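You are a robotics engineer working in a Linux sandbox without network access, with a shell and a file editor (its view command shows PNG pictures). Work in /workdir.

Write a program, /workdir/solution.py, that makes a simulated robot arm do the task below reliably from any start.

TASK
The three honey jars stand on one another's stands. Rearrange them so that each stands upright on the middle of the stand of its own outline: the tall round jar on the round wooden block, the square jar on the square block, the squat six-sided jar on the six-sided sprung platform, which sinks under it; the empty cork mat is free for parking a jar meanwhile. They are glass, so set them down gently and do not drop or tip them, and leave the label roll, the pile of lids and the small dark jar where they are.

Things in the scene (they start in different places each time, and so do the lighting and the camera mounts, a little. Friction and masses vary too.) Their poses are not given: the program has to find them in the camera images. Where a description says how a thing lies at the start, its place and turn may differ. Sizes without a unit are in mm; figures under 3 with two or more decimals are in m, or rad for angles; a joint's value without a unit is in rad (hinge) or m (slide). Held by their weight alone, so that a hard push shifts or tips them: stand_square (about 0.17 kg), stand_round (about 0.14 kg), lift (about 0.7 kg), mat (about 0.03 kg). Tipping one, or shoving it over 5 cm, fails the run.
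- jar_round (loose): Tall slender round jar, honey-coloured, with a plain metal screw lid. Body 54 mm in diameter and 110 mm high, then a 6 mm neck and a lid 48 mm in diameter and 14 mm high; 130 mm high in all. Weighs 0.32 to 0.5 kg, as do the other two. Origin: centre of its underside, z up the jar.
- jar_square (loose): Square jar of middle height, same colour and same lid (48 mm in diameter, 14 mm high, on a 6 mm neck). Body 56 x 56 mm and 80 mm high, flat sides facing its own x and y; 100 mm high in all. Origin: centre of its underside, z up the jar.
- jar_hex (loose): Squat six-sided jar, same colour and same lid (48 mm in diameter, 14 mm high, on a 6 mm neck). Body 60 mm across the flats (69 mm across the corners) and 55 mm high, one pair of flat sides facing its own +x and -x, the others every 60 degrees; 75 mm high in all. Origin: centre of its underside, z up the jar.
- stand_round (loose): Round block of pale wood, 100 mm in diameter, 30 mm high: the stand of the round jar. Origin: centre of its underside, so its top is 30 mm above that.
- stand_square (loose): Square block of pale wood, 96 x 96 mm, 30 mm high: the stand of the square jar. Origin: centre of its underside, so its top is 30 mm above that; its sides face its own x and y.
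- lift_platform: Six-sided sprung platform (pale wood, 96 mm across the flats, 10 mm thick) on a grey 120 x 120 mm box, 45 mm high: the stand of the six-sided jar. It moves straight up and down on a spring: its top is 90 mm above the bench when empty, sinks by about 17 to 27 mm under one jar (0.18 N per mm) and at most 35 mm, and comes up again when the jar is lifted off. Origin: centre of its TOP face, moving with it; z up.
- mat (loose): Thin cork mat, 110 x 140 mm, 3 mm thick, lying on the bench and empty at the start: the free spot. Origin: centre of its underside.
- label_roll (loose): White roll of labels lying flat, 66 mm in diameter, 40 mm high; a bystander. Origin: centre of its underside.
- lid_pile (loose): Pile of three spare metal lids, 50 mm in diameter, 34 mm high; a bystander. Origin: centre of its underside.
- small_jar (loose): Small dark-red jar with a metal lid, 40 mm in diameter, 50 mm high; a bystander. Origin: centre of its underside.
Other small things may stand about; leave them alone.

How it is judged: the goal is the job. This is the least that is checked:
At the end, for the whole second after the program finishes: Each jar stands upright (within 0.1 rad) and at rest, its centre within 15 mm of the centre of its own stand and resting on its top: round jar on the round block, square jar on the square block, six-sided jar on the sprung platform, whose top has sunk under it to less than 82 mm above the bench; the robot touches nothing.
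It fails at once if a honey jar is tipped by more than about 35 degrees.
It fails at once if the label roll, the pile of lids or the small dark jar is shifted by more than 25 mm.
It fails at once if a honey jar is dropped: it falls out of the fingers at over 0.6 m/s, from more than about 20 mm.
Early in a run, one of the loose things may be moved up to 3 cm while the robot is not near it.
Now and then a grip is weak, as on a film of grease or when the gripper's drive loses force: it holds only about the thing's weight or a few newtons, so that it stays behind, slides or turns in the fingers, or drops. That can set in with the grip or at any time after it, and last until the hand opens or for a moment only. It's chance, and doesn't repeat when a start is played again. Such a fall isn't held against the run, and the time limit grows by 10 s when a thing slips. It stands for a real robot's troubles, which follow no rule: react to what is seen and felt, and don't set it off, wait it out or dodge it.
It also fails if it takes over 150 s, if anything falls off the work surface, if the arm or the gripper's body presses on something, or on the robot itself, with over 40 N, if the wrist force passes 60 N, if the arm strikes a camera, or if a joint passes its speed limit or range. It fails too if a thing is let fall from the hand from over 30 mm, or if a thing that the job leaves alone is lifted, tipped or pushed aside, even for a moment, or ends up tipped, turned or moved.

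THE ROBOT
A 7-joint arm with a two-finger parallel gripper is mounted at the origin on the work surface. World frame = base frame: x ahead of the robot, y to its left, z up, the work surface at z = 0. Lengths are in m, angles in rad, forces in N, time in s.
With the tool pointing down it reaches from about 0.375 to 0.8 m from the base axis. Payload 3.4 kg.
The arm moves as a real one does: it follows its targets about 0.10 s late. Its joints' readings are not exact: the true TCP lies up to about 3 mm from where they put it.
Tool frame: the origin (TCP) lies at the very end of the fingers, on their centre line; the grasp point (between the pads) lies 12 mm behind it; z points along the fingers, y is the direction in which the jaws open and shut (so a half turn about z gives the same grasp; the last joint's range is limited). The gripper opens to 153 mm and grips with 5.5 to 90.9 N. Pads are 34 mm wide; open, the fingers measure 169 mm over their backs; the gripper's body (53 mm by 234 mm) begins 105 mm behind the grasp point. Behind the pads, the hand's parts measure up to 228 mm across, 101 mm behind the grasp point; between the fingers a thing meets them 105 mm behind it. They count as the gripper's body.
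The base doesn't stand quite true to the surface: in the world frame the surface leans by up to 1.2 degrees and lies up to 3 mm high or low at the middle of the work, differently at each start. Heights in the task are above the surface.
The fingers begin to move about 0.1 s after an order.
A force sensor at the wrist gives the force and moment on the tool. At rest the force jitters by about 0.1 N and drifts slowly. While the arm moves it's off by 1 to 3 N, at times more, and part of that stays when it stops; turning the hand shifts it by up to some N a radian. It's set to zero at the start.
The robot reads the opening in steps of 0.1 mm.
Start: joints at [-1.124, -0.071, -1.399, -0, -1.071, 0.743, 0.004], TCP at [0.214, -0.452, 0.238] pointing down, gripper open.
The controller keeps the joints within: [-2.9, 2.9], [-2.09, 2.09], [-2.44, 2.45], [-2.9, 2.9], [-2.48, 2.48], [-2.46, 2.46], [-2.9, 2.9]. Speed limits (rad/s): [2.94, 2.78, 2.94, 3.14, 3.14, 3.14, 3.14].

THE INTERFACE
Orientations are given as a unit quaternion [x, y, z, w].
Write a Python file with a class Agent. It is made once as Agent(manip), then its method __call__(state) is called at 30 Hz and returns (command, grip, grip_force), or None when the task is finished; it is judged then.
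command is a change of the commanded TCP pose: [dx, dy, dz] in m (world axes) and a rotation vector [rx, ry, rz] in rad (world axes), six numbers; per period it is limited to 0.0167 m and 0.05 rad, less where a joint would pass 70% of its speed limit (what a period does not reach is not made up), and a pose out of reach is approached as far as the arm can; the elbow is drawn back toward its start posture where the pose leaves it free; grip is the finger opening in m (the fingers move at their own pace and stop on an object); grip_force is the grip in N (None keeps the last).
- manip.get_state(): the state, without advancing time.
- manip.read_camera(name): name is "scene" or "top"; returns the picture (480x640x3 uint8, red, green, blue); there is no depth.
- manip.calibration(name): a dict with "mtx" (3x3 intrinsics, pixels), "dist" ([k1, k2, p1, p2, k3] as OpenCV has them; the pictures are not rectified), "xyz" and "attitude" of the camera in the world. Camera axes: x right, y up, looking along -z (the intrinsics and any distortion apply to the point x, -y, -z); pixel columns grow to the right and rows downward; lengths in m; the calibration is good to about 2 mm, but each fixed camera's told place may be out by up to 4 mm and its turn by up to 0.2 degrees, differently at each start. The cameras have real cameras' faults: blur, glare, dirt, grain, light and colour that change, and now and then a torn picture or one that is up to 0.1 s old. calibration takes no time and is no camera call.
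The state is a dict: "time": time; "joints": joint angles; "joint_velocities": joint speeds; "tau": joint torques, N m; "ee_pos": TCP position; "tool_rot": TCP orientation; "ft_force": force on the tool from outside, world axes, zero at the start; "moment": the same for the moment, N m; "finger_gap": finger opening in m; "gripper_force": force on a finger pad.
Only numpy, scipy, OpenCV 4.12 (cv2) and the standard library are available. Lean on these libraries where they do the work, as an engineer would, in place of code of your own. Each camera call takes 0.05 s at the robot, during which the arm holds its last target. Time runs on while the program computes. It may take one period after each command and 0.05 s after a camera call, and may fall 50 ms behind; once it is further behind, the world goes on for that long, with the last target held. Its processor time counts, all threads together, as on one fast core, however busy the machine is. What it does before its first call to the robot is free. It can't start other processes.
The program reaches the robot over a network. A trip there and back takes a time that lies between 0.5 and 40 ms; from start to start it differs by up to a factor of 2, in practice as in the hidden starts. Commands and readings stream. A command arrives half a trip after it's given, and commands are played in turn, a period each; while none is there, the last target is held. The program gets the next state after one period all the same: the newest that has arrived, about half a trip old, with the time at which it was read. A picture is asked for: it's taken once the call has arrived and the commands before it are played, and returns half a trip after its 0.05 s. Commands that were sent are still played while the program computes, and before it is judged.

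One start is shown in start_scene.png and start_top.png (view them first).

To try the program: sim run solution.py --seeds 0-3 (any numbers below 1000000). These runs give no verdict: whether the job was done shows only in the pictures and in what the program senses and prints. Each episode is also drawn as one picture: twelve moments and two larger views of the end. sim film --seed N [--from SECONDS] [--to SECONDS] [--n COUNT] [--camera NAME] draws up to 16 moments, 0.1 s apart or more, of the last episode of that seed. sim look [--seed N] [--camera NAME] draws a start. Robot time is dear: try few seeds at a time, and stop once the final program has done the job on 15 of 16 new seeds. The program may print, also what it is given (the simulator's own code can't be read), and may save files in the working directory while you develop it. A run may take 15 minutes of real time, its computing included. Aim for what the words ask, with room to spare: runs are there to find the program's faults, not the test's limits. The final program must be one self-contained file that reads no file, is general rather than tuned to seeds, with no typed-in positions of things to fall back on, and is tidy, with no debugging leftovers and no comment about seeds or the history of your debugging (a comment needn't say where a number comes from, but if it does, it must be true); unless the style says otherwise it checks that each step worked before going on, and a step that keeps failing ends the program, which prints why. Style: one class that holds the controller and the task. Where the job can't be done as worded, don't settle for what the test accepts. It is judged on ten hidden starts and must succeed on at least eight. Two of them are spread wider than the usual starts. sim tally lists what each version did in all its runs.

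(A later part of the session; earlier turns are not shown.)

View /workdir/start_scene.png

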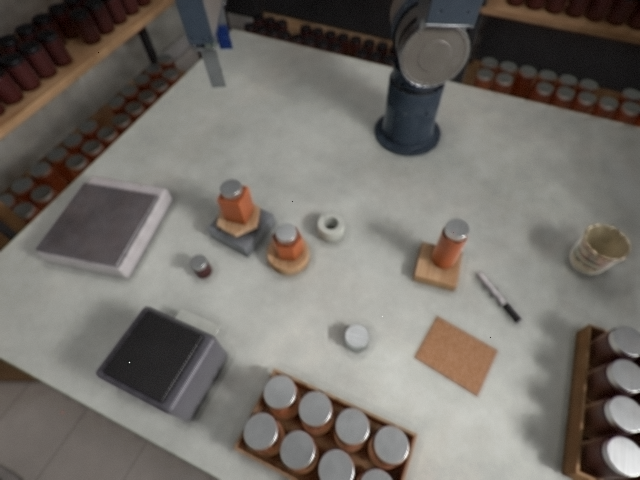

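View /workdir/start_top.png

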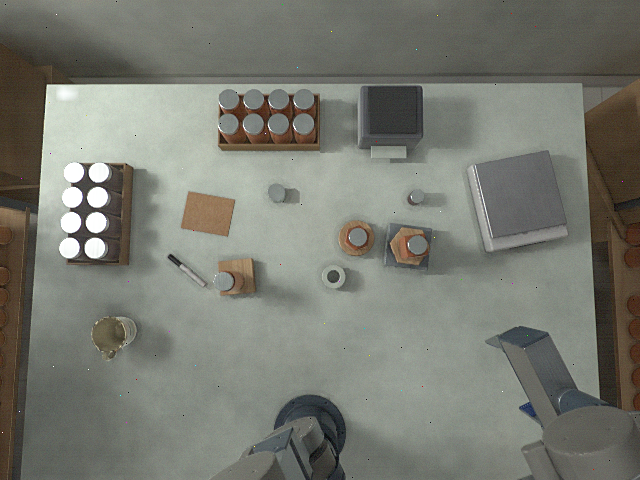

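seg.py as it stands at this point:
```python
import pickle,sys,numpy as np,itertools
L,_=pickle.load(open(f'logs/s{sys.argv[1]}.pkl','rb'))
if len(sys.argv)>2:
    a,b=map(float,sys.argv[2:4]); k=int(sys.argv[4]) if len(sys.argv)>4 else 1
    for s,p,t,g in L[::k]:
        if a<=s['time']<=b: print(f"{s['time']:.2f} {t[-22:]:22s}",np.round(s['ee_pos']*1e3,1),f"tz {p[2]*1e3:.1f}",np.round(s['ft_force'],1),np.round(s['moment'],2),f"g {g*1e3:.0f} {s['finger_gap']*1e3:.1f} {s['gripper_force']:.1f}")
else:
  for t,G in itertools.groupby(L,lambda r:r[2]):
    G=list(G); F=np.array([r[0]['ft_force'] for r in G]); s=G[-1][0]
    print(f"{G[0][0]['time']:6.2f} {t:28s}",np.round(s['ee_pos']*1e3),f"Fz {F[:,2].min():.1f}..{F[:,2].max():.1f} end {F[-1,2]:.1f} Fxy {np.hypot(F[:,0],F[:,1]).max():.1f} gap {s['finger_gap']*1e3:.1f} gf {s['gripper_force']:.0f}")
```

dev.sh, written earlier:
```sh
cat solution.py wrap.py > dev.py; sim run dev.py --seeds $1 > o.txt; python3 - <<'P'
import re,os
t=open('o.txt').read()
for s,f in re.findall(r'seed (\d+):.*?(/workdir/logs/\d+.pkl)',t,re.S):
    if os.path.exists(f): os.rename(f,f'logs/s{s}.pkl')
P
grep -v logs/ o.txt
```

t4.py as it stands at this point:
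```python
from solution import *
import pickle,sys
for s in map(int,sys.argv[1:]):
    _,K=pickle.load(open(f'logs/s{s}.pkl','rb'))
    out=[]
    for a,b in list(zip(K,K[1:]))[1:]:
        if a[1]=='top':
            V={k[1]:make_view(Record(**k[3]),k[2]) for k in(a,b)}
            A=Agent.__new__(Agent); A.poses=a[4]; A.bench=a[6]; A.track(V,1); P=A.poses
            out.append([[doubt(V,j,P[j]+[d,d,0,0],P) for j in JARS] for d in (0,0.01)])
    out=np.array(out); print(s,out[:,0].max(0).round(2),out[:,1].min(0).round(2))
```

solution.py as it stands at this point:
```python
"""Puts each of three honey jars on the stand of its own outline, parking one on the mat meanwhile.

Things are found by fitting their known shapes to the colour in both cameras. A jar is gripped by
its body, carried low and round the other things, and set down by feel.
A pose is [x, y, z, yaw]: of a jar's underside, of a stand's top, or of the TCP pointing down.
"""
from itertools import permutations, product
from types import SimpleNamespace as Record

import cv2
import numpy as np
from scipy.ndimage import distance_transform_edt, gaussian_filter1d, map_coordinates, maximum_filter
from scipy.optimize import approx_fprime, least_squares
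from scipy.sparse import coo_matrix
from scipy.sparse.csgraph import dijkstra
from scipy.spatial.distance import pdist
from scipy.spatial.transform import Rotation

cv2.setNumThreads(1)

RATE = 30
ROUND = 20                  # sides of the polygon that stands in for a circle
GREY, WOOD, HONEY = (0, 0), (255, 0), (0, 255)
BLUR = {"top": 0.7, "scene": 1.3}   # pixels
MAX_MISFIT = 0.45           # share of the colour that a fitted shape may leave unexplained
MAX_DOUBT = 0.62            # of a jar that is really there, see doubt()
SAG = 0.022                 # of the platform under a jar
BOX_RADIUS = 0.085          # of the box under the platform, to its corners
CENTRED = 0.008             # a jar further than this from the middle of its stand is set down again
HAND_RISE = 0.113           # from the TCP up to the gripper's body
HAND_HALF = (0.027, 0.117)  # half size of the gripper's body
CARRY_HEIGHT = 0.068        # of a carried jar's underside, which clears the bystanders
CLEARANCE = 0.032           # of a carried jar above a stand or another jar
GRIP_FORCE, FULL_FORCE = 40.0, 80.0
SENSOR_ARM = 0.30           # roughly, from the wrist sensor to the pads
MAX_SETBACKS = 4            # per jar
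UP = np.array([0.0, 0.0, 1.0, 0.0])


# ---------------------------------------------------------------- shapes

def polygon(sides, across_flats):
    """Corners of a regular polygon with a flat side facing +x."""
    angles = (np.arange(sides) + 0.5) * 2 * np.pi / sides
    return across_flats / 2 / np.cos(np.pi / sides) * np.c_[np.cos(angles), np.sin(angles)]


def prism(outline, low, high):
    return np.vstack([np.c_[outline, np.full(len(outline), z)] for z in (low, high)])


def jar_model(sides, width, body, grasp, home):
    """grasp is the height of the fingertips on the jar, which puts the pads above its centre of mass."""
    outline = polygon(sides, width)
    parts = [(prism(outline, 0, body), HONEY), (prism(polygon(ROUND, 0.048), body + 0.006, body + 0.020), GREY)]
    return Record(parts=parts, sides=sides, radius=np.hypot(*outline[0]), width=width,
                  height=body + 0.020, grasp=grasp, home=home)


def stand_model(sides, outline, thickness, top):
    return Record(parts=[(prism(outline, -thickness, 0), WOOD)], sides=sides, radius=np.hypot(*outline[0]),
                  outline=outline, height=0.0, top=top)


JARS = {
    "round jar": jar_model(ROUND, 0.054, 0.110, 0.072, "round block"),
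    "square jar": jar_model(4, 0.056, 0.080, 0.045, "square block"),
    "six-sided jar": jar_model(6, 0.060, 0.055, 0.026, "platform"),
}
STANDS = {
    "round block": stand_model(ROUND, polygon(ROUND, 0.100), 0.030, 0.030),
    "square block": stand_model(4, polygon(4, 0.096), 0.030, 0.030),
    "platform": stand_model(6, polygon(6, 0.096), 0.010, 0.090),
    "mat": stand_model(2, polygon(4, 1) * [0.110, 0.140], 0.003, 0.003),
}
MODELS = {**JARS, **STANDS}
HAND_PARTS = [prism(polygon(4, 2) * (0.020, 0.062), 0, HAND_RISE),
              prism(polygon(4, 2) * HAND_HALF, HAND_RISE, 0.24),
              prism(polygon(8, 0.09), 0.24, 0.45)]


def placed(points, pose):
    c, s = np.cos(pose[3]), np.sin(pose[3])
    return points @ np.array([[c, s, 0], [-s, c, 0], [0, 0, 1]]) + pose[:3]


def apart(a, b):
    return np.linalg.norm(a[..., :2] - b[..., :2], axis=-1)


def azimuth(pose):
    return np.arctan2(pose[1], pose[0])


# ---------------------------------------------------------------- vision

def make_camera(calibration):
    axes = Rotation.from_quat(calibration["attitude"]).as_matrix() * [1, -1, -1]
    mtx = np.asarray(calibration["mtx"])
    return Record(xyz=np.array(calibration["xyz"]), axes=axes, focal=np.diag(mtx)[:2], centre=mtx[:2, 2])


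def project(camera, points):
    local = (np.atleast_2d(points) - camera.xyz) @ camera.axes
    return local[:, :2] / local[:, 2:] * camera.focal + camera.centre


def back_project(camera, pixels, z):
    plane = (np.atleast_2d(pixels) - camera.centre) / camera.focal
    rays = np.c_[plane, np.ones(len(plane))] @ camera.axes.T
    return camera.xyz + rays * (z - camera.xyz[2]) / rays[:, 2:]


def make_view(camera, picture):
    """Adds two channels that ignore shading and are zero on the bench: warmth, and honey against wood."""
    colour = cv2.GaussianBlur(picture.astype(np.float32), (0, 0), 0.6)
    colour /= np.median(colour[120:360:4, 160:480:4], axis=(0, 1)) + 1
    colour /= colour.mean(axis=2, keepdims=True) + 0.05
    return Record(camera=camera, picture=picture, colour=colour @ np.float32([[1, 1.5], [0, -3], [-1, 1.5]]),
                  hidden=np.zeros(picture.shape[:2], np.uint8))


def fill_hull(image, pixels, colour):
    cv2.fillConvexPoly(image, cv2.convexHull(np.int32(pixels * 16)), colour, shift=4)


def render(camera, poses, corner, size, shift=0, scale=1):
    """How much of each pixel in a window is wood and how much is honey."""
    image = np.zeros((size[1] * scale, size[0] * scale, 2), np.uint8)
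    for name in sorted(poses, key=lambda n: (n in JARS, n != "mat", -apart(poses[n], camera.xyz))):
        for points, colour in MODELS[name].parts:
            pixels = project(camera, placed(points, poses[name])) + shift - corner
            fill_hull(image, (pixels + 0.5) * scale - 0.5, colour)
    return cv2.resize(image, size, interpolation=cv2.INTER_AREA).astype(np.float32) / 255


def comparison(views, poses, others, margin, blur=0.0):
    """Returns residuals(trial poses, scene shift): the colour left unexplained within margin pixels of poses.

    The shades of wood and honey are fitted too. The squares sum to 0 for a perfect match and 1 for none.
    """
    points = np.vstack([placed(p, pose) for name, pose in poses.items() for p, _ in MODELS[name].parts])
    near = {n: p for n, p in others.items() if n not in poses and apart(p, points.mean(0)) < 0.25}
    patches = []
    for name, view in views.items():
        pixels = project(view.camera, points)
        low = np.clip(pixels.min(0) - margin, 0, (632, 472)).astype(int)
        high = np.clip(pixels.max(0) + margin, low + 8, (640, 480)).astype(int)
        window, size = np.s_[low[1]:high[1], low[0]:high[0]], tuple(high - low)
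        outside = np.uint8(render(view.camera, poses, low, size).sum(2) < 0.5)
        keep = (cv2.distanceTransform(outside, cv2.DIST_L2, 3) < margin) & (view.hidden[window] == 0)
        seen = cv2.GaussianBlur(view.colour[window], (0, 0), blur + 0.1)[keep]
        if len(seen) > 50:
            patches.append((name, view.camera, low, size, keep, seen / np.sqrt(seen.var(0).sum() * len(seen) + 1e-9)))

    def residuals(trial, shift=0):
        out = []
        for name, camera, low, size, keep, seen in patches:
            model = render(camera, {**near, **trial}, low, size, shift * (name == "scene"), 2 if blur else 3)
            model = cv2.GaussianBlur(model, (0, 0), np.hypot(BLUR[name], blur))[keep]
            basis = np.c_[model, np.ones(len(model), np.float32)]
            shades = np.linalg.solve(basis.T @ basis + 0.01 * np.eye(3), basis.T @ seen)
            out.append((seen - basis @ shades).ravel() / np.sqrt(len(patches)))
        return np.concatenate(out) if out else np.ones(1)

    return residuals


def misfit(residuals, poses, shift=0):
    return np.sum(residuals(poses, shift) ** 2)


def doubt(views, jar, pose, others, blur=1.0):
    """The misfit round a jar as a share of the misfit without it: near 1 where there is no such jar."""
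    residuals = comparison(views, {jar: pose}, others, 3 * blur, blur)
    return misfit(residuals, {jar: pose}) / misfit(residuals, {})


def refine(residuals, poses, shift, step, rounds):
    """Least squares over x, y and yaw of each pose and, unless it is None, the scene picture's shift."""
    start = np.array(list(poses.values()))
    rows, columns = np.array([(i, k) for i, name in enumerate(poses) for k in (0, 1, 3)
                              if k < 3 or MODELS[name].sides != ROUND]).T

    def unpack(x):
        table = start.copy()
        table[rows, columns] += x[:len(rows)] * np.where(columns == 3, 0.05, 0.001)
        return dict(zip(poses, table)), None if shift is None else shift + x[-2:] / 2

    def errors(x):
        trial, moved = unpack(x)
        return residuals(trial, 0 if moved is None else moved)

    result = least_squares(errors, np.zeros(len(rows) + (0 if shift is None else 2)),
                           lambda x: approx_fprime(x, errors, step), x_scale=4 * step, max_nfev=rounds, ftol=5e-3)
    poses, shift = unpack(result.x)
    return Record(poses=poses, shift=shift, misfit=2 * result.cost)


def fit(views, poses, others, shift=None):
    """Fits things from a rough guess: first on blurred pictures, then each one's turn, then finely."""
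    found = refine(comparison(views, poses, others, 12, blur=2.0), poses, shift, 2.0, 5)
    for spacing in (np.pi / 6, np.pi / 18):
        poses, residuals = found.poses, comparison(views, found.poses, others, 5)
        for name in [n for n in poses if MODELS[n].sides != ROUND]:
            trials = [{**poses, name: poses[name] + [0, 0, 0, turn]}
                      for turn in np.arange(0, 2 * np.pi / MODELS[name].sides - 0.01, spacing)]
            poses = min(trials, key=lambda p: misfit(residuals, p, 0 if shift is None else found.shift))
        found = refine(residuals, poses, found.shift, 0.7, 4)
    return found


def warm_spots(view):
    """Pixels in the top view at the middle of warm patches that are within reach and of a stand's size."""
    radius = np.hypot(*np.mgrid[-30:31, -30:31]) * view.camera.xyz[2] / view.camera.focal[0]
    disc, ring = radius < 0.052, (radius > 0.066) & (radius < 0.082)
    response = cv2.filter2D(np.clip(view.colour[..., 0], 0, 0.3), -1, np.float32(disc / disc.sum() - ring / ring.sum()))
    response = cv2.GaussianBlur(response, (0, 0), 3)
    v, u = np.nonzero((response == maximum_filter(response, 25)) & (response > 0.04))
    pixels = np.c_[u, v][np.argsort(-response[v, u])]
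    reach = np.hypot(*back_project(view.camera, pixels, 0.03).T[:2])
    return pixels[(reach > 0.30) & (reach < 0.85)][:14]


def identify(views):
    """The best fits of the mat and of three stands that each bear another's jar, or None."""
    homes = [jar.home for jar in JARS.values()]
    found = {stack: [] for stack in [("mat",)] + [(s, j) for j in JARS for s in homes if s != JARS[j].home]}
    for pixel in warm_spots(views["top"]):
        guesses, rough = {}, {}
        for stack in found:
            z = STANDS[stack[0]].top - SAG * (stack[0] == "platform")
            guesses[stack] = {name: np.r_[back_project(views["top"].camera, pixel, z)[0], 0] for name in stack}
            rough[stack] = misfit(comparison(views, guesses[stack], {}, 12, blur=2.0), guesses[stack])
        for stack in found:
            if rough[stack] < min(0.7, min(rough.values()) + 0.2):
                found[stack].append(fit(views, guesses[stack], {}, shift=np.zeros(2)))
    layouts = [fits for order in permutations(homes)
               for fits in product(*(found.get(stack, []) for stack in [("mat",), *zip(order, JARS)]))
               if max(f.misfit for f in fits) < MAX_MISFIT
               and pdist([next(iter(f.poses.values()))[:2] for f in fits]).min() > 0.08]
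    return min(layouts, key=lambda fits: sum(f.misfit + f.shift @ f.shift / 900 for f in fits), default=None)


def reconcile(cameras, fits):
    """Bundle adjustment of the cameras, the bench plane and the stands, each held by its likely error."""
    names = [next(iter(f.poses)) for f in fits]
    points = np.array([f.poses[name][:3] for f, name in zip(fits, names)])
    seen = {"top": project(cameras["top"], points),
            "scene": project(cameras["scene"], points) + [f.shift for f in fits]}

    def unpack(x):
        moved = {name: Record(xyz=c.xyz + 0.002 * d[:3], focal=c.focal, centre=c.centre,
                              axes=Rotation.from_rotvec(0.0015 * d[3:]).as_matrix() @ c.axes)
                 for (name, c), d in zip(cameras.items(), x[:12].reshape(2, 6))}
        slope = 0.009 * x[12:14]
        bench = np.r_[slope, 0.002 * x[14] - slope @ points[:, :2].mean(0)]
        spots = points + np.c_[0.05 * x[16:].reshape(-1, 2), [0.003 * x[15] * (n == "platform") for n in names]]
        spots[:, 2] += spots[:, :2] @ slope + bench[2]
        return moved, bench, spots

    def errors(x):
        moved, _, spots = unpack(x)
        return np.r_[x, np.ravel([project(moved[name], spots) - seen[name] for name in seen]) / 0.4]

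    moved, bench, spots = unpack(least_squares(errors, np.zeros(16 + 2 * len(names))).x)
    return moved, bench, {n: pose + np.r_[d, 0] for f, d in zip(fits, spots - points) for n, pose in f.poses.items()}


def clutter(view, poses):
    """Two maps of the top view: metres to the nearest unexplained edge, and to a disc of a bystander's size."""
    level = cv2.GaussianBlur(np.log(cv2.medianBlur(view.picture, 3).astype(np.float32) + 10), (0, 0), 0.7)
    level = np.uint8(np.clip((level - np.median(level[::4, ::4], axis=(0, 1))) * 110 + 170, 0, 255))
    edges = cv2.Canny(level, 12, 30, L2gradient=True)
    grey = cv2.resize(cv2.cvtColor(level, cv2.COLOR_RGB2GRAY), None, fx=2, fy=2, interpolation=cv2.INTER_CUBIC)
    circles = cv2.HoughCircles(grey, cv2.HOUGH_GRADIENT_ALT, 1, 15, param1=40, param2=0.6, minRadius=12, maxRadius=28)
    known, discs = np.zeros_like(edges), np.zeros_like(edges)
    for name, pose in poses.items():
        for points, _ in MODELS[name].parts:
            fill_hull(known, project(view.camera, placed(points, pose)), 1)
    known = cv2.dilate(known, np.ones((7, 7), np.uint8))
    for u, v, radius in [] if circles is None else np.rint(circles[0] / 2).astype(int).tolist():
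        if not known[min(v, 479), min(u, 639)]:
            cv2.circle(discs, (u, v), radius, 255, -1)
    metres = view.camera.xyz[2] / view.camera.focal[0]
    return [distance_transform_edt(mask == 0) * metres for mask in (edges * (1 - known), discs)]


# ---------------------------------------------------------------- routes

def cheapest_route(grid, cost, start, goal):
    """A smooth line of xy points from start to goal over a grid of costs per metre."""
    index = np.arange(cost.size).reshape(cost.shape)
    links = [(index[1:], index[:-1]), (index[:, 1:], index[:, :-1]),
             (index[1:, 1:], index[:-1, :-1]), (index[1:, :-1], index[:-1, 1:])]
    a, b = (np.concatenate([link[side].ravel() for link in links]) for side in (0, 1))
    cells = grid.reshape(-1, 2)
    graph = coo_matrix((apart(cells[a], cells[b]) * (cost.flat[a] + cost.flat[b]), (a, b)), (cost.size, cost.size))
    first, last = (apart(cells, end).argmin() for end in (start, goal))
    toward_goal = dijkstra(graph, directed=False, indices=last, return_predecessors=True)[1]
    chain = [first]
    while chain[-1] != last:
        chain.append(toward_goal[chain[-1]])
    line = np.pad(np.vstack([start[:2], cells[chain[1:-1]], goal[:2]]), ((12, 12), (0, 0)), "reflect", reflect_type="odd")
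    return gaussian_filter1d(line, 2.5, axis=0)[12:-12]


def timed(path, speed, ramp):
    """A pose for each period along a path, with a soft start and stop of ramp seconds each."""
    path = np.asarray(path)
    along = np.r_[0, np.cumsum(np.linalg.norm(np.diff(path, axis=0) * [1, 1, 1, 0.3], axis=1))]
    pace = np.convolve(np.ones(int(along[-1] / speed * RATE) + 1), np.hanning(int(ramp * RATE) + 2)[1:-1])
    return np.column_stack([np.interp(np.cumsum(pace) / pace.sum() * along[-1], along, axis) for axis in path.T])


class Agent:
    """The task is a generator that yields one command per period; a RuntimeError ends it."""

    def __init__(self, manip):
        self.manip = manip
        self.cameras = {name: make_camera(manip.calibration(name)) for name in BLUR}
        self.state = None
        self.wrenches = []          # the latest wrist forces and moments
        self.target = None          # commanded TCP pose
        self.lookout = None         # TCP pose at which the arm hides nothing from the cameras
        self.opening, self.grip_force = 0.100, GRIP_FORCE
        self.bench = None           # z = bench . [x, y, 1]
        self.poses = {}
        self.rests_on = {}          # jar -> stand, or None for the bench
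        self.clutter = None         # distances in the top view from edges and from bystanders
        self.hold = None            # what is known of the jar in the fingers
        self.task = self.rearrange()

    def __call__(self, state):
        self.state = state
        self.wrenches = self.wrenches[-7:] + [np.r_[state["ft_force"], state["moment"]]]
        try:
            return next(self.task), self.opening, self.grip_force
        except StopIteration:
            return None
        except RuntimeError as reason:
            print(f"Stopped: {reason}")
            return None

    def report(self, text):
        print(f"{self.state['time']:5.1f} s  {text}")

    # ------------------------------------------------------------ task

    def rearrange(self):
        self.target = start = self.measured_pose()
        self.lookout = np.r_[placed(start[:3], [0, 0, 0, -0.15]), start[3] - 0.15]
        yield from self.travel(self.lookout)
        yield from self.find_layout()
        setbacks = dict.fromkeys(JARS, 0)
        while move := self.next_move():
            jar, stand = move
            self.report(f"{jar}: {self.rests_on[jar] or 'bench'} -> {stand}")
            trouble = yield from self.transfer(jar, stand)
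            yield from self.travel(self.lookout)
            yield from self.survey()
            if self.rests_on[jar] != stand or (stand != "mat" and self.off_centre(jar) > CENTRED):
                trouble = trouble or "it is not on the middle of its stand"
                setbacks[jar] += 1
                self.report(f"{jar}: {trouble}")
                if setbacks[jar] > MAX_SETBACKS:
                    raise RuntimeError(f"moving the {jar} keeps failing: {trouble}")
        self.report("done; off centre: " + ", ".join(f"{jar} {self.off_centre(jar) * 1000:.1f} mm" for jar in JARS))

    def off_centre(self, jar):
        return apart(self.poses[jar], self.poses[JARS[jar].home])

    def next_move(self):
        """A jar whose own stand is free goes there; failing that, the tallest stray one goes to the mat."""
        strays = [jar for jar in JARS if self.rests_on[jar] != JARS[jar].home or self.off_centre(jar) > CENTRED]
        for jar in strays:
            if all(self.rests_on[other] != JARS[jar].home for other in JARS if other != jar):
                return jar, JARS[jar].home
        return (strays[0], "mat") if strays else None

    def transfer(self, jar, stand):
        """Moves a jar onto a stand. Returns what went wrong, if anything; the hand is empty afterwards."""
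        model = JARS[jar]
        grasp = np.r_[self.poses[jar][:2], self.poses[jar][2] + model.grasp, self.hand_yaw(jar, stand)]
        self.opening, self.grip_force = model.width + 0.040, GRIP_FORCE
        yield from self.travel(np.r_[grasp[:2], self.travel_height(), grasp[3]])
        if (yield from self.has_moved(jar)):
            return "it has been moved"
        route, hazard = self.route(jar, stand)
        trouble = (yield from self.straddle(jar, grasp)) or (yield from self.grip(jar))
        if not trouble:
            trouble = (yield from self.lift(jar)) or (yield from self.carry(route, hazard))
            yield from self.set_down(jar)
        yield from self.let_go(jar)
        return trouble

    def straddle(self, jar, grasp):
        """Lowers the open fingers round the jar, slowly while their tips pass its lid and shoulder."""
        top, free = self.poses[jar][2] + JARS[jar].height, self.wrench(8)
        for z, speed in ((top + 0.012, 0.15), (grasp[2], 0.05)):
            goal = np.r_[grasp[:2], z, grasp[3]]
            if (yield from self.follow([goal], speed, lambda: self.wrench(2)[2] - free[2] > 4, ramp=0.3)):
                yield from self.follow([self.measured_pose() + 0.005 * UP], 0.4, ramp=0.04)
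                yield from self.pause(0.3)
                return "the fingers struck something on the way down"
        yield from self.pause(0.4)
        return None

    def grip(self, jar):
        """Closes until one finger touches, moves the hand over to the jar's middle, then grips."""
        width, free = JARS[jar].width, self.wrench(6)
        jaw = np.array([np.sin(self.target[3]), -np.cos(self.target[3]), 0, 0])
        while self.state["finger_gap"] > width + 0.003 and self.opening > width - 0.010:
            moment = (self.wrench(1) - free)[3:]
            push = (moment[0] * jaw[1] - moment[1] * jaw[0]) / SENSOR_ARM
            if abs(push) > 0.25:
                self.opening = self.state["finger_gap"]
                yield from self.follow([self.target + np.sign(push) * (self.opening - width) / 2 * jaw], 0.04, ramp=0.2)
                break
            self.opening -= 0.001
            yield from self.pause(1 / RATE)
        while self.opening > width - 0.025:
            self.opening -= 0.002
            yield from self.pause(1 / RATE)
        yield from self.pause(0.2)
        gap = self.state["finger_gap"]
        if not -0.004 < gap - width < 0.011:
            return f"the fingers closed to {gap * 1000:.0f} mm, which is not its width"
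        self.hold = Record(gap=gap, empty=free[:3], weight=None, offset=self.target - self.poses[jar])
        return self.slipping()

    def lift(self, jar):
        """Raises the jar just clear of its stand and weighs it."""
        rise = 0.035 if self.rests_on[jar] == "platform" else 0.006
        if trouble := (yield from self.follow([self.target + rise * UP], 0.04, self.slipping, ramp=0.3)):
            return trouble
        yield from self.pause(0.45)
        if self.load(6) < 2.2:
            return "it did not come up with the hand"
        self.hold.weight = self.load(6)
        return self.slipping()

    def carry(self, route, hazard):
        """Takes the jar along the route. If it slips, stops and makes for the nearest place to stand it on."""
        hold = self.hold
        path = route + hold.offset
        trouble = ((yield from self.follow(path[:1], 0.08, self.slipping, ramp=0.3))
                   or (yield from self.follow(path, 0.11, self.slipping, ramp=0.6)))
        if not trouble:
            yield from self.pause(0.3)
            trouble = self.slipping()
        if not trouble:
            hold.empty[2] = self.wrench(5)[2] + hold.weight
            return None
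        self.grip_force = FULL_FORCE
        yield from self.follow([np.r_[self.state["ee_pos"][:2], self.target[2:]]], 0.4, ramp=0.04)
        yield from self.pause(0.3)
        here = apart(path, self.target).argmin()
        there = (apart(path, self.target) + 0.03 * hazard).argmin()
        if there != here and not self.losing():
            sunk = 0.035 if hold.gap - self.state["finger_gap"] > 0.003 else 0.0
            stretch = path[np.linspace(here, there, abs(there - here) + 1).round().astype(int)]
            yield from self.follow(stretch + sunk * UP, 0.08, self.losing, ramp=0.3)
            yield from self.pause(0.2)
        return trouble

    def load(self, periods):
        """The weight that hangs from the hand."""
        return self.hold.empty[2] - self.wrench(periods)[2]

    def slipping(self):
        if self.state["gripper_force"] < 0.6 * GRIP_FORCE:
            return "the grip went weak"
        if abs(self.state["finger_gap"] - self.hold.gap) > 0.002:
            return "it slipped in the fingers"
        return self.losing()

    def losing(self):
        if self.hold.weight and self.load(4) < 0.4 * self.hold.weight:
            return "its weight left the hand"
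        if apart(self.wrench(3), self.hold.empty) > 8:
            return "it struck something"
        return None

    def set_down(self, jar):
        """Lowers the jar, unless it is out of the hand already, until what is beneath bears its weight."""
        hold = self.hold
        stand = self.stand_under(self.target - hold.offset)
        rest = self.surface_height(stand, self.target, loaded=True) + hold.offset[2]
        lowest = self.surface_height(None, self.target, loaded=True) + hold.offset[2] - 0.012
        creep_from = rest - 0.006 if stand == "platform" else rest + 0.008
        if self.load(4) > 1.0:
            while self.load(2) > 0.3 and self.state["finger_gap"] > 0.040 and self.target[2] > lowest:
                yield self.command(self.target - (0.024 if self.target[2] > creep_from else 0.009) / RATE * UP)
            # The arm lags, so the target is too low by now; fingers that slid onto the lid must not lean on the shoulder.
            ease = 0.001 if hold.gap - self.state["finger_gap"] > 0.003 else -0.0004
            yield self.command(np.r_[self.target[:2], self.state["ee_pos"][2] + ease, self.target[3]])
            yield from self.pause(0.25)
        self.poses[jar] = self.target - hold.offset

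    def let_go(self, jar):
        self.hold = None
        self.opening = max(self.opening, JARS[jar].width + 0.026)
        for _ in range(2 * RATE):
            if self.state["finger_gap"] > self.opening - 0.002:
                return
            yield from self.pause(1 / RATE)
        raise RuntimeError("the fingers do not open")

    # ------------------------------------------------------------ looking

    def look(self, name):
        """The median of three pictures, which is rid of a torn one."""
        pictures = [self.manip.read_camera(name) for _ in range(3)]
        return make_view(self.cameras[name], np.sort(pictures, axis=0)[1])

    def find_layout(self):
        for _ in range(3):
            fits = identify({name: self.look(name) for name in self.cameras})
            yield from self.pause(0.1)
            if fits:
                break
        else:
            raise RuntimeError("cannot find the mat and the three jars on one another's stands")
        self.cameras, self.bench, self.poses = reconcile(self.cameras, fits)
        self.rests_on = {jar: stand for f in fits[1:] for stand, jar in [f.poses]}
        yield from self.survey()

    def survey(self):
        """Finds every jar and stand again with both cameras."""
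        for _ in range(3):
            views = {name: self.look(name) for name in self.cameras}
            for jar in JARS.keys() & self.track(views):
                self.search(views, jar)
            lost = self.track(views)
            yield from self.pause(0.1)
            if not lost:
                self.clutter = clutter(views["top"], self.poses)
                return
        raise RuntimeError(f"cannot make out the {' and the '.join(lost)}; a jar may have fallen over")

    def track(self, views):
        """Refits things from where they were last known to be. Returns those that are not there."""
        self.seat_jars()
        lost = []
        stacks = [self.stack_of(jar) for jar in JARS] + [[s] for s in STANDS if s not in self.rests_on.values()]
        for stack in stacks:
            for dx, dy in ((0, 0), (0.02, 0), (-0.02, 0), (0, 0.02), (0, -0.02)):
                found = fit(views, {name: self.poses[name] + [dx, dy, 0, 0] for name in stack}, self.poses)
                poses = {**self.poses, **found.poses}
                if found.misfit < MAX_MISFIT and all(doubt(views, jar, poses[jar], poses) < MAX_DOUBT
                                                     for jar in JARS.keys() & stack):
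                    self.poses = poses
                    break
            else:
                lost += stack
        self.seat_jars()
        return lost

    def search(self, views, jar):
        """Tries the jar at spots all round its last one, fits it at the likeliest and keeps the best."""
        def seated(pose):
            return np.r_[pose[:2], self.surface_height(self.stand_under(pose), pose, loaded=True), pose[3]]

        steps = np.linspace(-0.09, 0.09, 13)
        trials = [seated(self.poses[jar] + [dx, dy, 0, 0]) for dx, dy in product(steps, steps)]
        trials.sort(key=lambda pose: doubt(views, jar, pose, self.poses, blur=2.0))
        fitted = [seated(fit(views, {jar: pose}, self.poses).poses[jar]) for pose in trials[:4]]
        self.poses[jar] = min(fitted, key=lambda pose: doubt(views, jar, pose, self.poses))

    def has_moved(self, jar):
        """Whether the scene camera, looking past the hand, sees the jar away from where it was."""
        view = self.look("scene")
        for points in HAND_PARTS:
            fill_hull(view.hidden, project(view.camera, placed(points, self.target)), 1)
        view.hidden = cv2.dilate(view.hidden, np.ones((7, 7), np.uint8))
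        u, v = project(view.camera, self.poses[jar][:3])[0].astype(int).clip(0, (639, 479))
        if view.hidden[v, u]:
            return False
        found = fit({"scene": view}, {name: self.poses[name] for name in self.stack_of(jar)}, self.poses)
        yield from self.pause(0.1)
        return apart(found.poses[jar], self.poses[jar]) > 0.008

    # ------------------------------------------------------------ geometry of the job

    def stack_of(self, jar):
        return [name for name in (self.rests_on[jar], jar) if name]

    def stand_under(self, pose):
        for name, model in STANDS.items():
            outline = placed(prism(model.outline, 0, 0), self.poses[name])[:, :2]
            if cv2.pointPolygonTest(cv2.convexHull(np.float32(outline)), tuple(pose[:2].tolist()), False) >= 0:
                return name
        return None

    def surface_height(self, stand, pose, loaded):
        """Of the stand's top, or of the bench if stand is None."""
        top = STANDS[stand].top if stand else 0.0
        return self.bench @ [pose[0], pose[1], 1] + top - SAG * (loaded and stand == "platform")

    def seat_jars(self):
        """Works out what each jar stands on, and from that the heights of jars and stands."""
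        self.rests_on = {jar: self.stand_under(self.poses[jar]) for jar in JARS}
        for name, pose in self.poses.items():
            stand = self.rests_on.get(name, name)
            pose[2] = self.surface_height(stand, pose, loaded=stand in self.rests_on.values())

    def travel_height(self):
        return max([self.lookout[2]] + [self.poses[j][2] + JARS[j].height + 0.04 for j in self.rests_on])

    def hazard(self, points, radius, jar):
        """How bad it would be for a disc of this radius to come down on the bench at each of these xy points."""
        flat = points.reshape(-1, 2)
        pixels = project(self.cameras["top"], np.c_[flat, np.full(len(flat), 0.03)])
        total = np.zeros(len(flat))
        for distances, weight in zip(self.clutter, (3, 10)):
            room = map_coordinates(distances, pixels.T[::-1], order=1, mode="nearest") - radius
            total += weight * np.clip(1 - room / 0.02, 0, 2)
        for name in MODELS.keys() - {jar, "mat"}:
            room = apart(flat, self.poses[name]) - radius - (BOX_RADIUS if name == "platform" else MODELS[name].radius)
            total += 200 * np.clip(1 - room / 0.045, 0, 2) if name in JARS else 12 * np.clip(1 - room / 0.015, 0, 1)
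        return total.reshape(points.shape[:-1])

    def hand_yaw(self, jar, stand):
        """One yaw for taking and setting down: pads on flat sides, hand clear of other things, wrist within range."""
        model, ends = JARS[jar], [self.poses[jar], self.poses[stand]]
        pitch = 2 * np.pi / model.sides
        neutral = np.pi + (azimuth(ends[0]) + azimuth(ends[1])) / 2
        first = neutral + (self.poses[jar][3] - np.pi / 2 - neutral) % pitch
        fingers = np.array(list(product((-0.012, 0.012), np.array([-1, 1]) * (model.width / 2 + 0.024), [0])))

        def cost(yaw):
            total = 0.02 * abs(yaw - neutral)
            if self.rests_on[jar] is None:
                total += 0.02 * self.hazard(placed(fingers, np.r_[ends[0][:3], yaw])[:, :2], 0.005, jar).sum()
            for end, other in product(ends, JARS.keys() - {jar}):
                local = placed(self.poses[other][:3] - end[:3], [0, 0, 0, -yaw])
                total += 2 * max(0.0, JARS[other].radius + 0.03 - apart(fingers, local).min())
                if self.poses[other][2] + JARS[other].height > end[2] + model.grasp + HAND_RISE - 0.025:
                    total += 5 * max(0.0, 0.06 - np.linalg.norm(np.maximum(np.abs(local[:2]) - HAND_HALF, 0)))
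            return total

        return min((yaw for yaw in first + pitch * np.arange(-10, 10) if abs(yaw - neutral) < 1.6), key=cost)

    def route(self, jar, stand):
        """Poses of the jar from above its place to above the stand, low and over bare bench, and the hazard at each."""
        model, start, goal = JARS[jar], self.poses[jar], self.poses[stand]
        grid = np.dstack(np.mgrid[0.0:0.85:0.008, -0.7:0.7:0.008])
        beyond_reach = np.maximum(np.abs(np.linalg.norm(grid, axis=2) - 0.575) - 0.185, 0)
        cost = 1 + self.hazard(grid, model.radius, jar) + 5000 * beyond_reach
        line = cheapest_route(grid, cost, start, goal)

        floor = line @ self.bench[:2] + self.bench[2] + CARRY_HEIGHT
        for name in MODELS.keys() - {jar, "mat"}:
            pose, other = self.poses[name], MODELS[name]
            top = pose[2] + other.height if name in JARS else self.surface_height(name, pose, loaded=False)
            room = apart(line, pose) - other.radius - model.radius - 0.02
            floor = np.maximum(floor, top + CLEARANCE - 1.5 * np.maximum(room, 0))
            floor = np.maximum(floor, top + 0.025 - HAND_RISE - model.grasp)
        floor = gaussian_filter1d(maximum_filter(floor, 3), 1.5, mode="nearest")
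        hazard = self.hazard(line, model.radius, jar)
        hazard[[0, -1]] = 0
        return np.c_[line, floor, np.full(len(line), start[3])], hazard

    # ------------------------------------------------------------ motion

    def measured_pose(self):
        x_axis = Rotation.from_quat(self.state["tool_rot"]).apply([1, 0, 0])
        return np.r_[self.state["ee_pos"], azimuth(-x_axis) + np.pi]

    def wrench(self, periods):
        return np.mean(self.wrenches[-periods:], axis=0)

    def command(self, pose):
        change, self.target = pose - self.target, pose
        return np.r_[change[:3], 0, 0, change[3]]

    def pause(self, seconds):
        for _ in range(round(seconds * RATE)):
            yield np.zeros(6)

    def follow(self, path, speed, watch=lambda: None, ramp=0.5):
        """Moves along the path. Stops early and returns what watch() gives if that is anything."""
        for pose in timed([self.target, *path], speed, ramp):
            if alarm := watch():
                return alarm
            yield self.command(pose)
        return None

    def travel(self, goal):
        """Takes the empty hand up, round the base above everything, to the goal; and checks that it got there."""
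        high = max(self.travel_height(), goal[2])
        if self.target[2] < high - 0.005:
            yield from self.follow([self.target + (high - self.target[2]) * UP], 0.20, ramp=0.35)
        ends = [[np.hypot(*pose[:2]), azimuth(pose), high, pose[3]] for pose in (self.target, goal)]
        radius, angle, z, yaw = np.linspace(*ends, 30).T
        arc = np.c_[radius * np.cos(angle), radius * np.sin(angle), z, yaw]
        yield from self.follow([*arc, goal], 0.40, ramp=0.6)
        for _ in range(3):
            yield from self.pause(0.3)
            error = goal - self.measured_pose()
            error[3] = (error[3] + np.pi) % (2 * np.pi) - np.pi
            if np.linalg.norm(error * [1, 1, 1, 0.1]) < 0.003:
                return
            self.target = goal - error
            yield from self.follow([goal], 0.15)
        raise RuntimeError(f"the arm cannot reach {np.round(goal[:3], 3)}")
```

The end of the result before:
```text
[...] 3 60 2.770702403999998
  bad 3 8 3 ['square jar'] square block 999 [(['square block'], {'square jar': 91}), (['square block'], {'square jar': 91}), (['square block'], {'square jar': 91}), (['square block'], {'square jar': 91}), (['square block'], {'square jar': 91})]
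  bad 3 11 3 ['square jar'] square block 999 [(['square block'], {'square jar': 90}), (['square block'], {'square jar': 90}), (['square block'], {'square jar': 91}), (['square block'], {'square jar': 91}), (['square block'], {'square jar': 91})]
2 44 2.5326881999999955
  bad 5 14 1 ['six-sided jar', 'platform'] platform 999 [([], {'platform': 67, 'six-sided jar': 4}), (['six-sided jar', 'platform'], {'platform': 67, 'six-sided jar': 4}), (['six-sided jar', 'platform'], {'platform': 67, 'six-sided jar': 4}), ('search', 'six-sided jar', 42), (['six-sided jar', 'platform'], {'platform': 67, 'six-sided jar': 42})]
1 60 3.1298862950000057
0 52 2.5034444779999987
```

```bash
cd /workdir; python3 - <<'E'
s=open('solution.py').read()
def rep(a,b):
    global s
    assert s.count(a)==1,(s.count(a),a)
    s=s.replace(a,b)
rep('''            for jar in JARS.keys() & self.track(views):
                self.search(views, jar)
''','''            lost = self.track(views)
            for jar in JARS:
                if any(apart(self.poses[jar], self.poses[name]) < 0.15 for name in lost):
                    self.search(views, jar)
''')
rep('''                if found.misfit < MAX_MISFIT and all(doubt(views, jar, poses[jar], poses) < MAX_DOUBT
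                                                     for jar in JARS.keys() & stack):
''','''                if (found.misfit < MAX_MISFIT and all(apart(poses[name], self.poses[name]) < 0.04 for name in stack)
                        and all(doubt(views, jar, poses[jar], poses) < MAX_DOUBT for jar in JARS.keys() & stack)):
''')
open('solution.py','w').write(s)
E
export OMP_NUM_THREADS=1; for a in "0 1 2" "3 4" "5 6 7" "8 9"; do python3 t6.py $a > "t6_${a// /}.txt" 2>&1 & done; wait; cat t6_*.txt; bash dev.sh 10-17
```

```text
0 60 2.5328833710000005
0 44 2.1175621120000017
  bad 5 14 1 ['six-sided jar', 'platform'] platform 999 [([], {'platform': 67, 'six-sided jar': 4}), (['six-sided jar', 'platform'], {'platform': 67, 'six-sided jar': 4}), (['six-sided jar', 'platform'], {'platform': 67, 'six-sided jar': 4}), ('search', 'six-sided jar', 42), (['six-sided jar', 'platform'], {'platform': 67, 'six-sided jar': 42})]
1 60 2.4921502479999997
0 52 1.9770577849999995
seed 10: ran (96.71 s, 4.5 s of it while the program computed)
  peaks (forces smoothed over 0.04 s; joint_speed as a share of its limit): {'wrist_N': 10.01, 'joint_speed': 0.26}
  printed:
      4.4 s  round jar: square block -> mat
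     27.6 s  square jar: platform -> square block
     48.6 s  six-sided jar: round block -> platform
     69.2 s  round jar: mat -> round block
     95.3 s  done; off centre: round jar 2.2 mm, square jar 0.9 mm, six-sided jar 3.4 mm
seed 11: ran (95.32 s, 3.98 s of it while the program computed)
  peaks (forces smoothed over 0.04 s; joint_speed as a share of its limit): {'wrist_N': 12.22, 'joint_speed': 0.26}
  printed:
      3.8 s  round jar: square block -> mat
     25.4 s  square jar: platform -> square block
     48.2 s  six-sided jar: round block -> platform
     71.3 s  round jar: mat -> round block
     93.9 s  done; off centre: round jar 1.2 mm, square jar 0.6 mm, six-sided jar 2.2 mm
seed 12: ran (102.06 s, 3.52 s of it while the program computed)
  peaks (forces smoothed over 0.04 s; joint_speed as a share of its limit): {'wrist_N': 10.84, 'joint_speed': 0.25}
  printed:
      3.7 s  round jar: square block -> mat
     25.6 s  square jar: platform -> square block
     47.4 s  six-sided jar: round block -> platform
     74.2 s  round jar: mat -> round block
    100.6 s  done; off centre: round jar 0.7 mm, square jar 1.5 mm, six-sided jar 3.4 mm
seed 13: ran (99.92 s, 4.13 s of it while the program computed)
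  peaks (forces smoothed over 0.04 s; joint_speed as a share of its limit): {'wrist_N': 11.27, 'joint_speed': 0.25}
  printed:
      3.6 s  round jar: square block -> mat
     27.8 s  square jar: platform -> square block
     49.5 s  six-sided jar: round block -> platform
     76.2 s  round jar: mat -> round block
     98.4 s  done; off centre: round jar 1.2 mm, square jar 0.6 mm, six-sided jar 3.4 mm
seed 14: ran (115.53 s, 4.38 s of it while the program computed)
  peaks (forces smoothed over 0.04 s; joint_speed as a share of its limit): {'wrist_N': 11.6, 'joint_speed': 0.29}
  printed:
      4.0 s  round jar: square block -> mat
           track [] {'round jar': [-1.5, 4.2]}
     28.6 s  square jar: platform -> square block
     51.0 s  six-sided jar: round block -> platform
     63.3 s  six-sided jar: the grip went weak
     63.3 s  six-sided jar: round block -> platform
     87.7 s  round jar: mat -> round block
    114.0 s  done; off centre: round jar 2.1 mm, square jar 3.0 mm, six-sided jar 2.0 mm
seed 15: ran (100.38 s, 5.03 s of it while the program computed)
  peaks (forces smoothed over 0.04 s; joint_speed as a share of its limit): {'wrist_N': 11.1, 'joint_speed': 0.26}
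  printed:
      4.6 s  round jar: square block -> mat
     29.8 s  square jar: platform -> square block
     52.7 s  six-sided jar: round block -> platform
     76.8 s  round jar: mat -> round block
     98.9 s  done; off centre: round jar 1.6 mm, square jar 3.5 mm, six-sided jar 2.1 mm
seed 16: ran (98.05 s, 4.62 s of it while the program computed)
  peaks (forces smoothed over 0.04 s; joint_speed as a share of its limit): {'wrist_N': 12.46, 'joint_speed': 0.25}
  printed:
      4.6 s  round jar: square block -> mat
     28.3 s  square jar: platform -> square block
     50.6 s  six-sided jar: round block -> platform
           track [] {'six-sided jar': [0.7, 5.3]}
     76.0 s  round jar: mat -> round block
     96.6 s  done; off centre: round jar 1.7 mm, square jar 0.8 mm, six-sided jar 4.4 mm
seed 17: ran (97.23 s, 4.72 s of it while the program computed)
  peaks (forces smoothed over 0.04 s; joint_speed as a share of its limit): {'wrist_N': 8.73, 'joint_speed': 0.28}
  printed:
      4.4 s  round jar: square block -> mat
     30.4 s  square jar: platform -> square block
     53.9 s  six-sided jar: round block -> platform
           track [] {'six-sided jar': [-0.2, 4.1]}
     75.5 s  round jar: mat -> round block
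     95.8 s  done; off centre: round jar 0.4 mm, square jar 2.1 mm, six-sided jar 2.9 mm
seed 10 drawn, picture: /workdir/pics/film_39_10.png
seed 11 drawn, picture: /workdir/pics/film_39_11.png
seed 12 drawn, picture: /workdir/pics/film_39_12.png
seed 13 drawn, picture: /workdir/pics/film_39_13.png
seed 14 drawn, picture: /workdir/pics/film_39_14.png
seed 15 drawn, picture: /workdir/pics/film_39_15.png
seed 16 drawn, picture: /workdir/pics/film_39_16.png
seed 17 drawn, picture: /workdir/pics/film_39_17.png
8 run
```

```bash
cd /workdir; python3 seg.py 16 | awk '$1>50 && $1<73'; python3 seg.py 17 | awk '$1>55 && $1<72' ; python3 seg.py 14 | awk '$1>54 && $1<60'
sed -i 's/for j in JARS\] for d in (0,0.01)/for j in STANDS] for d in (0,0.02)/; s/A.track(V,1)/A.track(V)/' t4.py; OMP_NUM_THREADS=1 python3 t4.py 0 2 5 9 11 14 16 17
python3 - <<'E'
import pickle,numpy as np
for s in list(range(10,18)):
    L,K=pickle.load(open(f'/workdir/logs/s{s}.pkl','rb'))
    out=[]
    for i in range(1,len(L)):
        if L[i][2]=='transfer/grip/follow' and L[i-1][2]!=L[i][2]:
            j=i
            while L[j][2]==L[i][2]: j+=1
            k=j
            while 'grip' in L[k][2]: k+=1
            out.append((round(L[i][0]['time']),np.round((L[j][1]-L[i-1][1])[:2]*1e3,1).tolist(),round(L[k][0]['finger_gap']*1e3,1)))
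    print(s,out)
E
```

```text
 50.63 transfer/travel/follow       [ 500. -309.  238.] Fz -1.3..1.5 end 0.3 Fxy 2.6 gap 100.0 gf 0
 52.85 transfer/travel/pause        [ 500. -309.  238.] Fz -0.0..0.2 end 0.2 Fxy 1.0 gap 100.0 gf 0
 53.15 transfer/has_moved/pause     [ 500. -309.  238.] Fz -0.0..0.1 end 0.1 Fxy 0.5 gap 100.0 gf 0
 53.46 transfer/straddle/follow     [ 500. -308.   58.] Fz -0.8..1.4 end -0.5 Fxy 1.2 gap 100.0 gf 0
 56.06 transfer/straddle/pause      [ 500. -308.   56.] Fz -0.5..0.3 end -0.0 Fxy 0.6 gap 100.0 gf 0
 56.46 transfer/grip/pause          [ 500. -308.   57.] Fz -0.2..0.2 end 0.0 Fxy 0.8 gap 64.5 gf 0
 57.83 transfer/grip/follow         [ 500. -308.   57.] Fz 0.0..0.9 end 0.1 Fxy 1.3 gap 62.7 gf 0
 58.06 transfer/grip/pause          [ 500. -307.   57.] Fz 0.1..3.2 end 2.6 Fxy 1.5 gap 59.9 gf 40
 58.76 transfer/lift/follow         [ 498. -306.   59.] Fz -3.7..2.9 end -3.6 Fxy 1.7 gap 59.9 gf 40
 59.19 transfer/lift/pause          [ 500. -306.   63.] Fz -3.6..-2.8 end -3.3 Fxy 0.8 gap 59.9 gf 40
 59.66 transfer/carry/follow        [613. 310. 146.] Fz -4.4..-2.0 end -3.0 Fxy 1.3 gap 59.9 gf 40
 67.19 transfer/carry/pause         [613. 310. 146.] Fz -3.4..-2.9 end -3.2 Fxy 0.4 gap 59.9 gf 40
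 67.49 transfer/set_down            [613. 310.  97.] Fz -3.7..0.3 end 0.3 Fxy 0.8 gap 59.9 gf 40
 69.69 transfer/set_down/pause      [613. 310.  96.] Fz -0.7..0.3 end -0.1 Fxy 1.0 gap 59.9 gf 40
 69.96 transfer/let_go/pause        [613. 310.  96.] Fz -0.3..0.0 end -0.2 Fxy 0.5 gap 83.8 gf 0
 70.29 travel/follow                [ 144. -478.  238.] Fz -1.8..2.0 end -0.6 Fxy 2.6 gap 86.0 gf 0
 55.68 transfer/travel/pause        [ 434. -277.  238.] Fz 0.1..0.6 end 0.2 Fxy 0.9 gap 100.0 gf 0
 55.98 transfer/has_moved/pause     [ 434. -276.  238.] Fz -0.1..0.2 end 0.2 Fxy 0.3 gap 100.0 gf 0
 56.29 transfer/straddle/follow     [ 434. -275.   54.] Fz -1.2..1.6 end -0.1 Fxy 1.5 gap 100.0 gf 0
 58.89 transfer/straddle/pause      [ 434. -276.   53.] Fz -0.2..0.5 end 0.4 Fxy 0.4 gap 100.0 gf 0
 59.29 transfer/grip/pause          [ 435. -276.   53.] Fz 0.0..0.5 end 0.5 Fxy 0.5 gap 66.3 gf 0
 60.59 transfer/grip/follow         [ 435. -275.   53.] Fz -0.8..0.5 end -0.4 Fxy 0.6 gap 65.3 gf 0
 60.86 transfer/grip/pause          [ 436. -273.   53.] Fz -0.4..2.6 end 2.5 Fxy 0.7 gap 63.8 gf 40
 61.59 transfer/lift/follow         [ 434. -272.   56.] Fz -4.2..3.1 end -3.5 Fxy 1.1 gap 63.8 gf 40
 62.02 transfer/lift/pause          [ 436. -273.   59.] Fz -3.8..-3.0 end -3.6 Fxy 0.6 gap 63.8 gf 40
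 62.49 transfer/carry/follow        [441. 107. 149.] Fz -4.8..-2.4 end -3.2 Fxy 1.3 gap 63.8 gf 40
 67.76 transfer/carry/pause         [441. 107. 149.] Fz -3.6..-3.4 end -3.6 Fxy 0.4 gap 63.8 gf 40
 68.06 transfer/set_down            [441. 108. 102.] Fz -3.8..0.3 end 0.3 Fxy 1.3 gap 63.8 gf 40
 70.19 transfer/set_down/pause      [441. 108. 101.] Fz -1.1..0.4 end -0.4 Fxy 0.9 gap 63.8 gf 40
 70.46 transfer/let_go/pause        [442. 108. 102.] Fz -0.6..0.3 end 0.2 Fxy 0.9 gap 83.1 gf 0
 70.76 travel/follow                [ 144. -477.  237.] Fz -2.4..1.9 end 0.3 Fxy 2.2 gap 86.0 gf 0
 56.24 transfer/straddle/pause      [ 573. -353.   58.] Fz -0.3..0.3 end 0.1 Fxy 0.2 gap 100.0 gf 0
 56.64 transfer/grip/pause          [ 572. -353.   58.] Fz -0.4..0.2 end -0.2 Fxy 1.8 gap 59.9 gf 14
 58.64 transfer/let_go/pause        [ 572. -353.   58.] Fz -0.4..0.1 end 0.1 Fxy 1.0 gap 83.3 gf 0
 58.98 travel/follow                [ 145. -478.  238.] Fz -2.4..1.6 end 0.3 Fxy 2.3 gap 86.0 gf 0
0 [0.42 0.19 0.22 0.23] [0.9  0.78 0.82 0.88]
2 [0.31 0.23 0.27 0.15] [0.87 0.88 0.89 0.85]
5 [0.22 0.31 0.3  0.14] [0.75 0.92 0.89 0.85]
9 [0.49 0.21 0.25 0.13] [0.83 0.83 0.91 0.89]
11 [0.21 0.21 0.19 0.21] [0.85 0.87 0.85 0.9 ]
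14 [0.26 0.27 0.27 0.09] [0.77 0.8  0.82 0.88]
16 [0.28 0.27 0.27 0.13] [0.76 0.88 0.89 0.89]
17 [0.22 0.24 0.32 0.08] [0.75 0.93 0.92 0.82]
10 [(55, [0.5, 2.2], 63.1)]
11 [(31, [1.9, 2.1], 55.9), (56, [1.5, 2.4], 59.9)]
12 [(56, [-0.2, -2.4], 60.3)]
13 [(57, [0.8, -2.2], 60.8)]
14 [(36, [-0.4, -3.8], 56.8), (70, [-0.6, -1.7], 61.6), (96, [0.0, -3.8], 53.5)]
15 [(36, [-1.5, -3.0], 57.6), (85, [0.6, -1.7], 53.5)]
16 [(12, [0.0, -2.2], 53.5), (37, [1.8, -2.0], 56.1), (58, [-0.3, 1.7], 59.9)]
17 [(13, [0.7, -2.1], 53.5), (38, [0.0, -2.2], 55.9), (61, [1.1, 2.5], 63.8)]
```

```bash
cd /workdir; python3 - <<'E'
s=open('solution.py').read()
def rep(a,b):
    global s
    assert s.count(a)==1,(s.count(a),a)
    s=s.replace(a,b)
rep('''                if (found.misfit < MAX_MISFIT and all(apart(poses[name], self.poses[name]) < 0.04 for name in stack)
                        and all(doubt(views, jar, poses[jar], poses) < MAX_DOUBT for jar in JARS.keys() & stack)):
''','''                if all(doubt(views, name, poses[name], poses) < MAX_DOUBT for name in stack):
''')
rep('''def doubt(views, jar, pose, others, blur=1.0):
    """The misfit round a jar as a share of the misfit without it: near 1 where there is no such jar."""
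    residuals = comparison(views, {jar: pose}, others, 3 * blur, blur)
    return misfit(residuals, {jar: pose}) / misfit(residuals, {})''','''def doubt(views, name, pose, others, blur=1.0):
    """The misfit round a thing as a share of the misfit without it: near 1 where there is no such thing."""
    residuals = comparison(views, {name: pose}, others, 3 * blur, blur)
    return misfit(residuals, {name: pose}) / misfit(residuals, {})''')
rep("MAX_DOUBT = 0.62            # of a jar that is really there, see doubt()","MAX_DOUBT = 0.65            # of a thing that is really there, see doubt()")
rep("sunk = 0.035 if hold.gap - self.state[\"finger_gap\"] > 0.003 else 0.0","sunk = 0.035 if self.on_lid() else 0.0")
rep("ease = 0.001 if hold.gap - self.state[\"finger_gap\"] > 0.003 else -0.0004","ease = 0.001 if self.on_lid() else -0.0004")
rep("    def slipping(self):",'''    def on_lid(self):
        """Whether the jar has slid down so far that the fingers are off its body."""
        return self.state["finger_gap"] < LID + 0.003

    def slipping(self):''')
rep("polygon(ROUND, 0.048)","polygon(ROUND, LID)")
rep("SAG = 0.022 ","LID = 0.048                 # diameter\nSAG = 0.022 ")
open('solution.py','w').write(s)
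E
export OMP_NUM_THREADS=1; for a in "0 1 2 10" "3 4 11 14" "5 6 7 12" "8 9 16 17"; do python3 t6.py $a > "t7_${a// /}.txt" 2>&1 & done; wait; cat t7_*.txt
cat > inj.py <<'E'

_W=Agent
class Agent(_W):
    """Test only: makes the fingers let go, or weakens the grip, in mid-carry."""
    def carry(s,route,hazard):
        s.n=getattr(s,'n',-1)+1; s.c0=s.state['time']; s.fired=None
        s.plan=PLAN.get(s.n); s.goal=route[-1]+s.hold.offset; s.first=route[0]+s.hold.offset
        r=yield from super().carry(route,hazard); return r
    def __call__(s,st):
        r=super().__call__(st)
        if r and s.hold and getattr(s,'plan',None) and 'carry' in s.log[-1][2]+('carry' if s.fired else ''):
            kind,frac=s.plan
            if s.fired is None and apart(s.target,s.first)>frac*apart(s.goal,s.first): s.fired=st['time']; print('       INJECT',kind,round(st['time'],1))
            if s.fired:
                if kind=='weak': return r[0],r[1],5.5
                if st['time']-s.fired<(0.3 if kind=='drop' else 0.06): return r[0],s.hold.gap+0.002,r[2]
        elif r and not s.hold: s.plan=None
        return r
E
(cat solution.py wrap.py; echo "PLAN={0:('drop',0.5),2:('weak',0.25),4:('drop',0.5)}"; cat inj.py) > dev.py
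sed 's/^cat solution.py wrap.py > dev.py; //' dev.sh > dev2.sh; bash dev2.sh 20-22
```

```text
  bad 0 8 3 ['square jar'] square block 87 [([], {'square jar': 88}), ([], {'square jar': 87})]
  bad 0 11 3 ['square jar'] square block 88 [([], {'square jar': 88}), ([], {'square jar': 88})]
2 80 1.9498063859999988
0 88 2.041893220999995
  bad 6 14 1 ['round jar', 'round block'] round block 51 [([], {'round jar': 50, 'round block': 4}), ([], {'round jar': 51, 'round block': 3})]
  bad 12 5 3 ['round jar'] mat 39 [([], {'round jar': 38}), ([], {'round jar': 39})]
2 80 2.080728985000002
0 92 1.7204209140000017
seed 20: ran (29.9 s, 6.83 s of it while the program computed)
  peaks (forces smoothed over 0.04 s; joint_speed as a share of its limit): {'wrist_N': 6.15, 'joint_speed': 0.28}
  printed:
      4.7 s  round jar: square block -> mat
           INJECT drop 18.9
           track ['round jar'] {}
           track ['round jar'] {}
           track ['round jar'] {}
           track ['round jar'] {}
           track ['round jar'] {}
           track ['round jar'] {}
    Stopped: cannot make out the round jar; a jar may have fallen over
seed 21: ran (28.48 s, 5.58 s of it while the program computed)
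  peaks (forces smoothed over 0.04 s; joint_speed as a share of its limit): {'wrist_N': 5.4, 'joint_speed': 0.25}
  printed:
      4.6 s  round jar: square block -> mat
           INJECT drop 18.0
           track [] {'round jar': [27.7, 40.3]}
           track ['round jar'] {}
           track ['round jar'] {}
           track ['round jar'] {}
           track ['round jar'] {}
           track ['round jar'] {}
    Stopped: cannot make out the round jar; a jar may have fallen over
seed 22: ran (131.37 s, 5.63 s of it while the program computed)
  peaks (forces smoothed over 0.04 s; joint_speed as a share of its limit): {'wrist_N': 10.81, 'joint_speed': 0.3}
  printed:
      4.6 s  round jar: square block -> mat
           INJECT drop 16.2
     22.7 s  round jar: the grip went weak
     22.7 s  square jar: platform -> square block
     46.2 s  six-sided jar: round block -> platform
           INJECT weak 57.3
     67.1 s  six-sided jar: the grip went weak
     67.1 s  round jar: bench -> round block
     90.1 s  six-sided jar: bench -> platform
           INJECT drop 103.8
           track [] {'six-sided jar': [-22.8, -17.9]}
    109.0 s  six-sided jar: the grip went weak
    109.0 s  six-sided jar: bench -> platform
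    129.9 s  done; off centre: round jar 0.1 mm, square jar 1.3 mm, six-sided jar 1.8 mm
seed 20 drawn, picture: /workdir/pics/film_42_20.png
seed 21 drawn, picture: /workdir/pics/film_42_21.png
seed 22 drawn, picture: /workdir/pics/film_42_22.png
3 run
```

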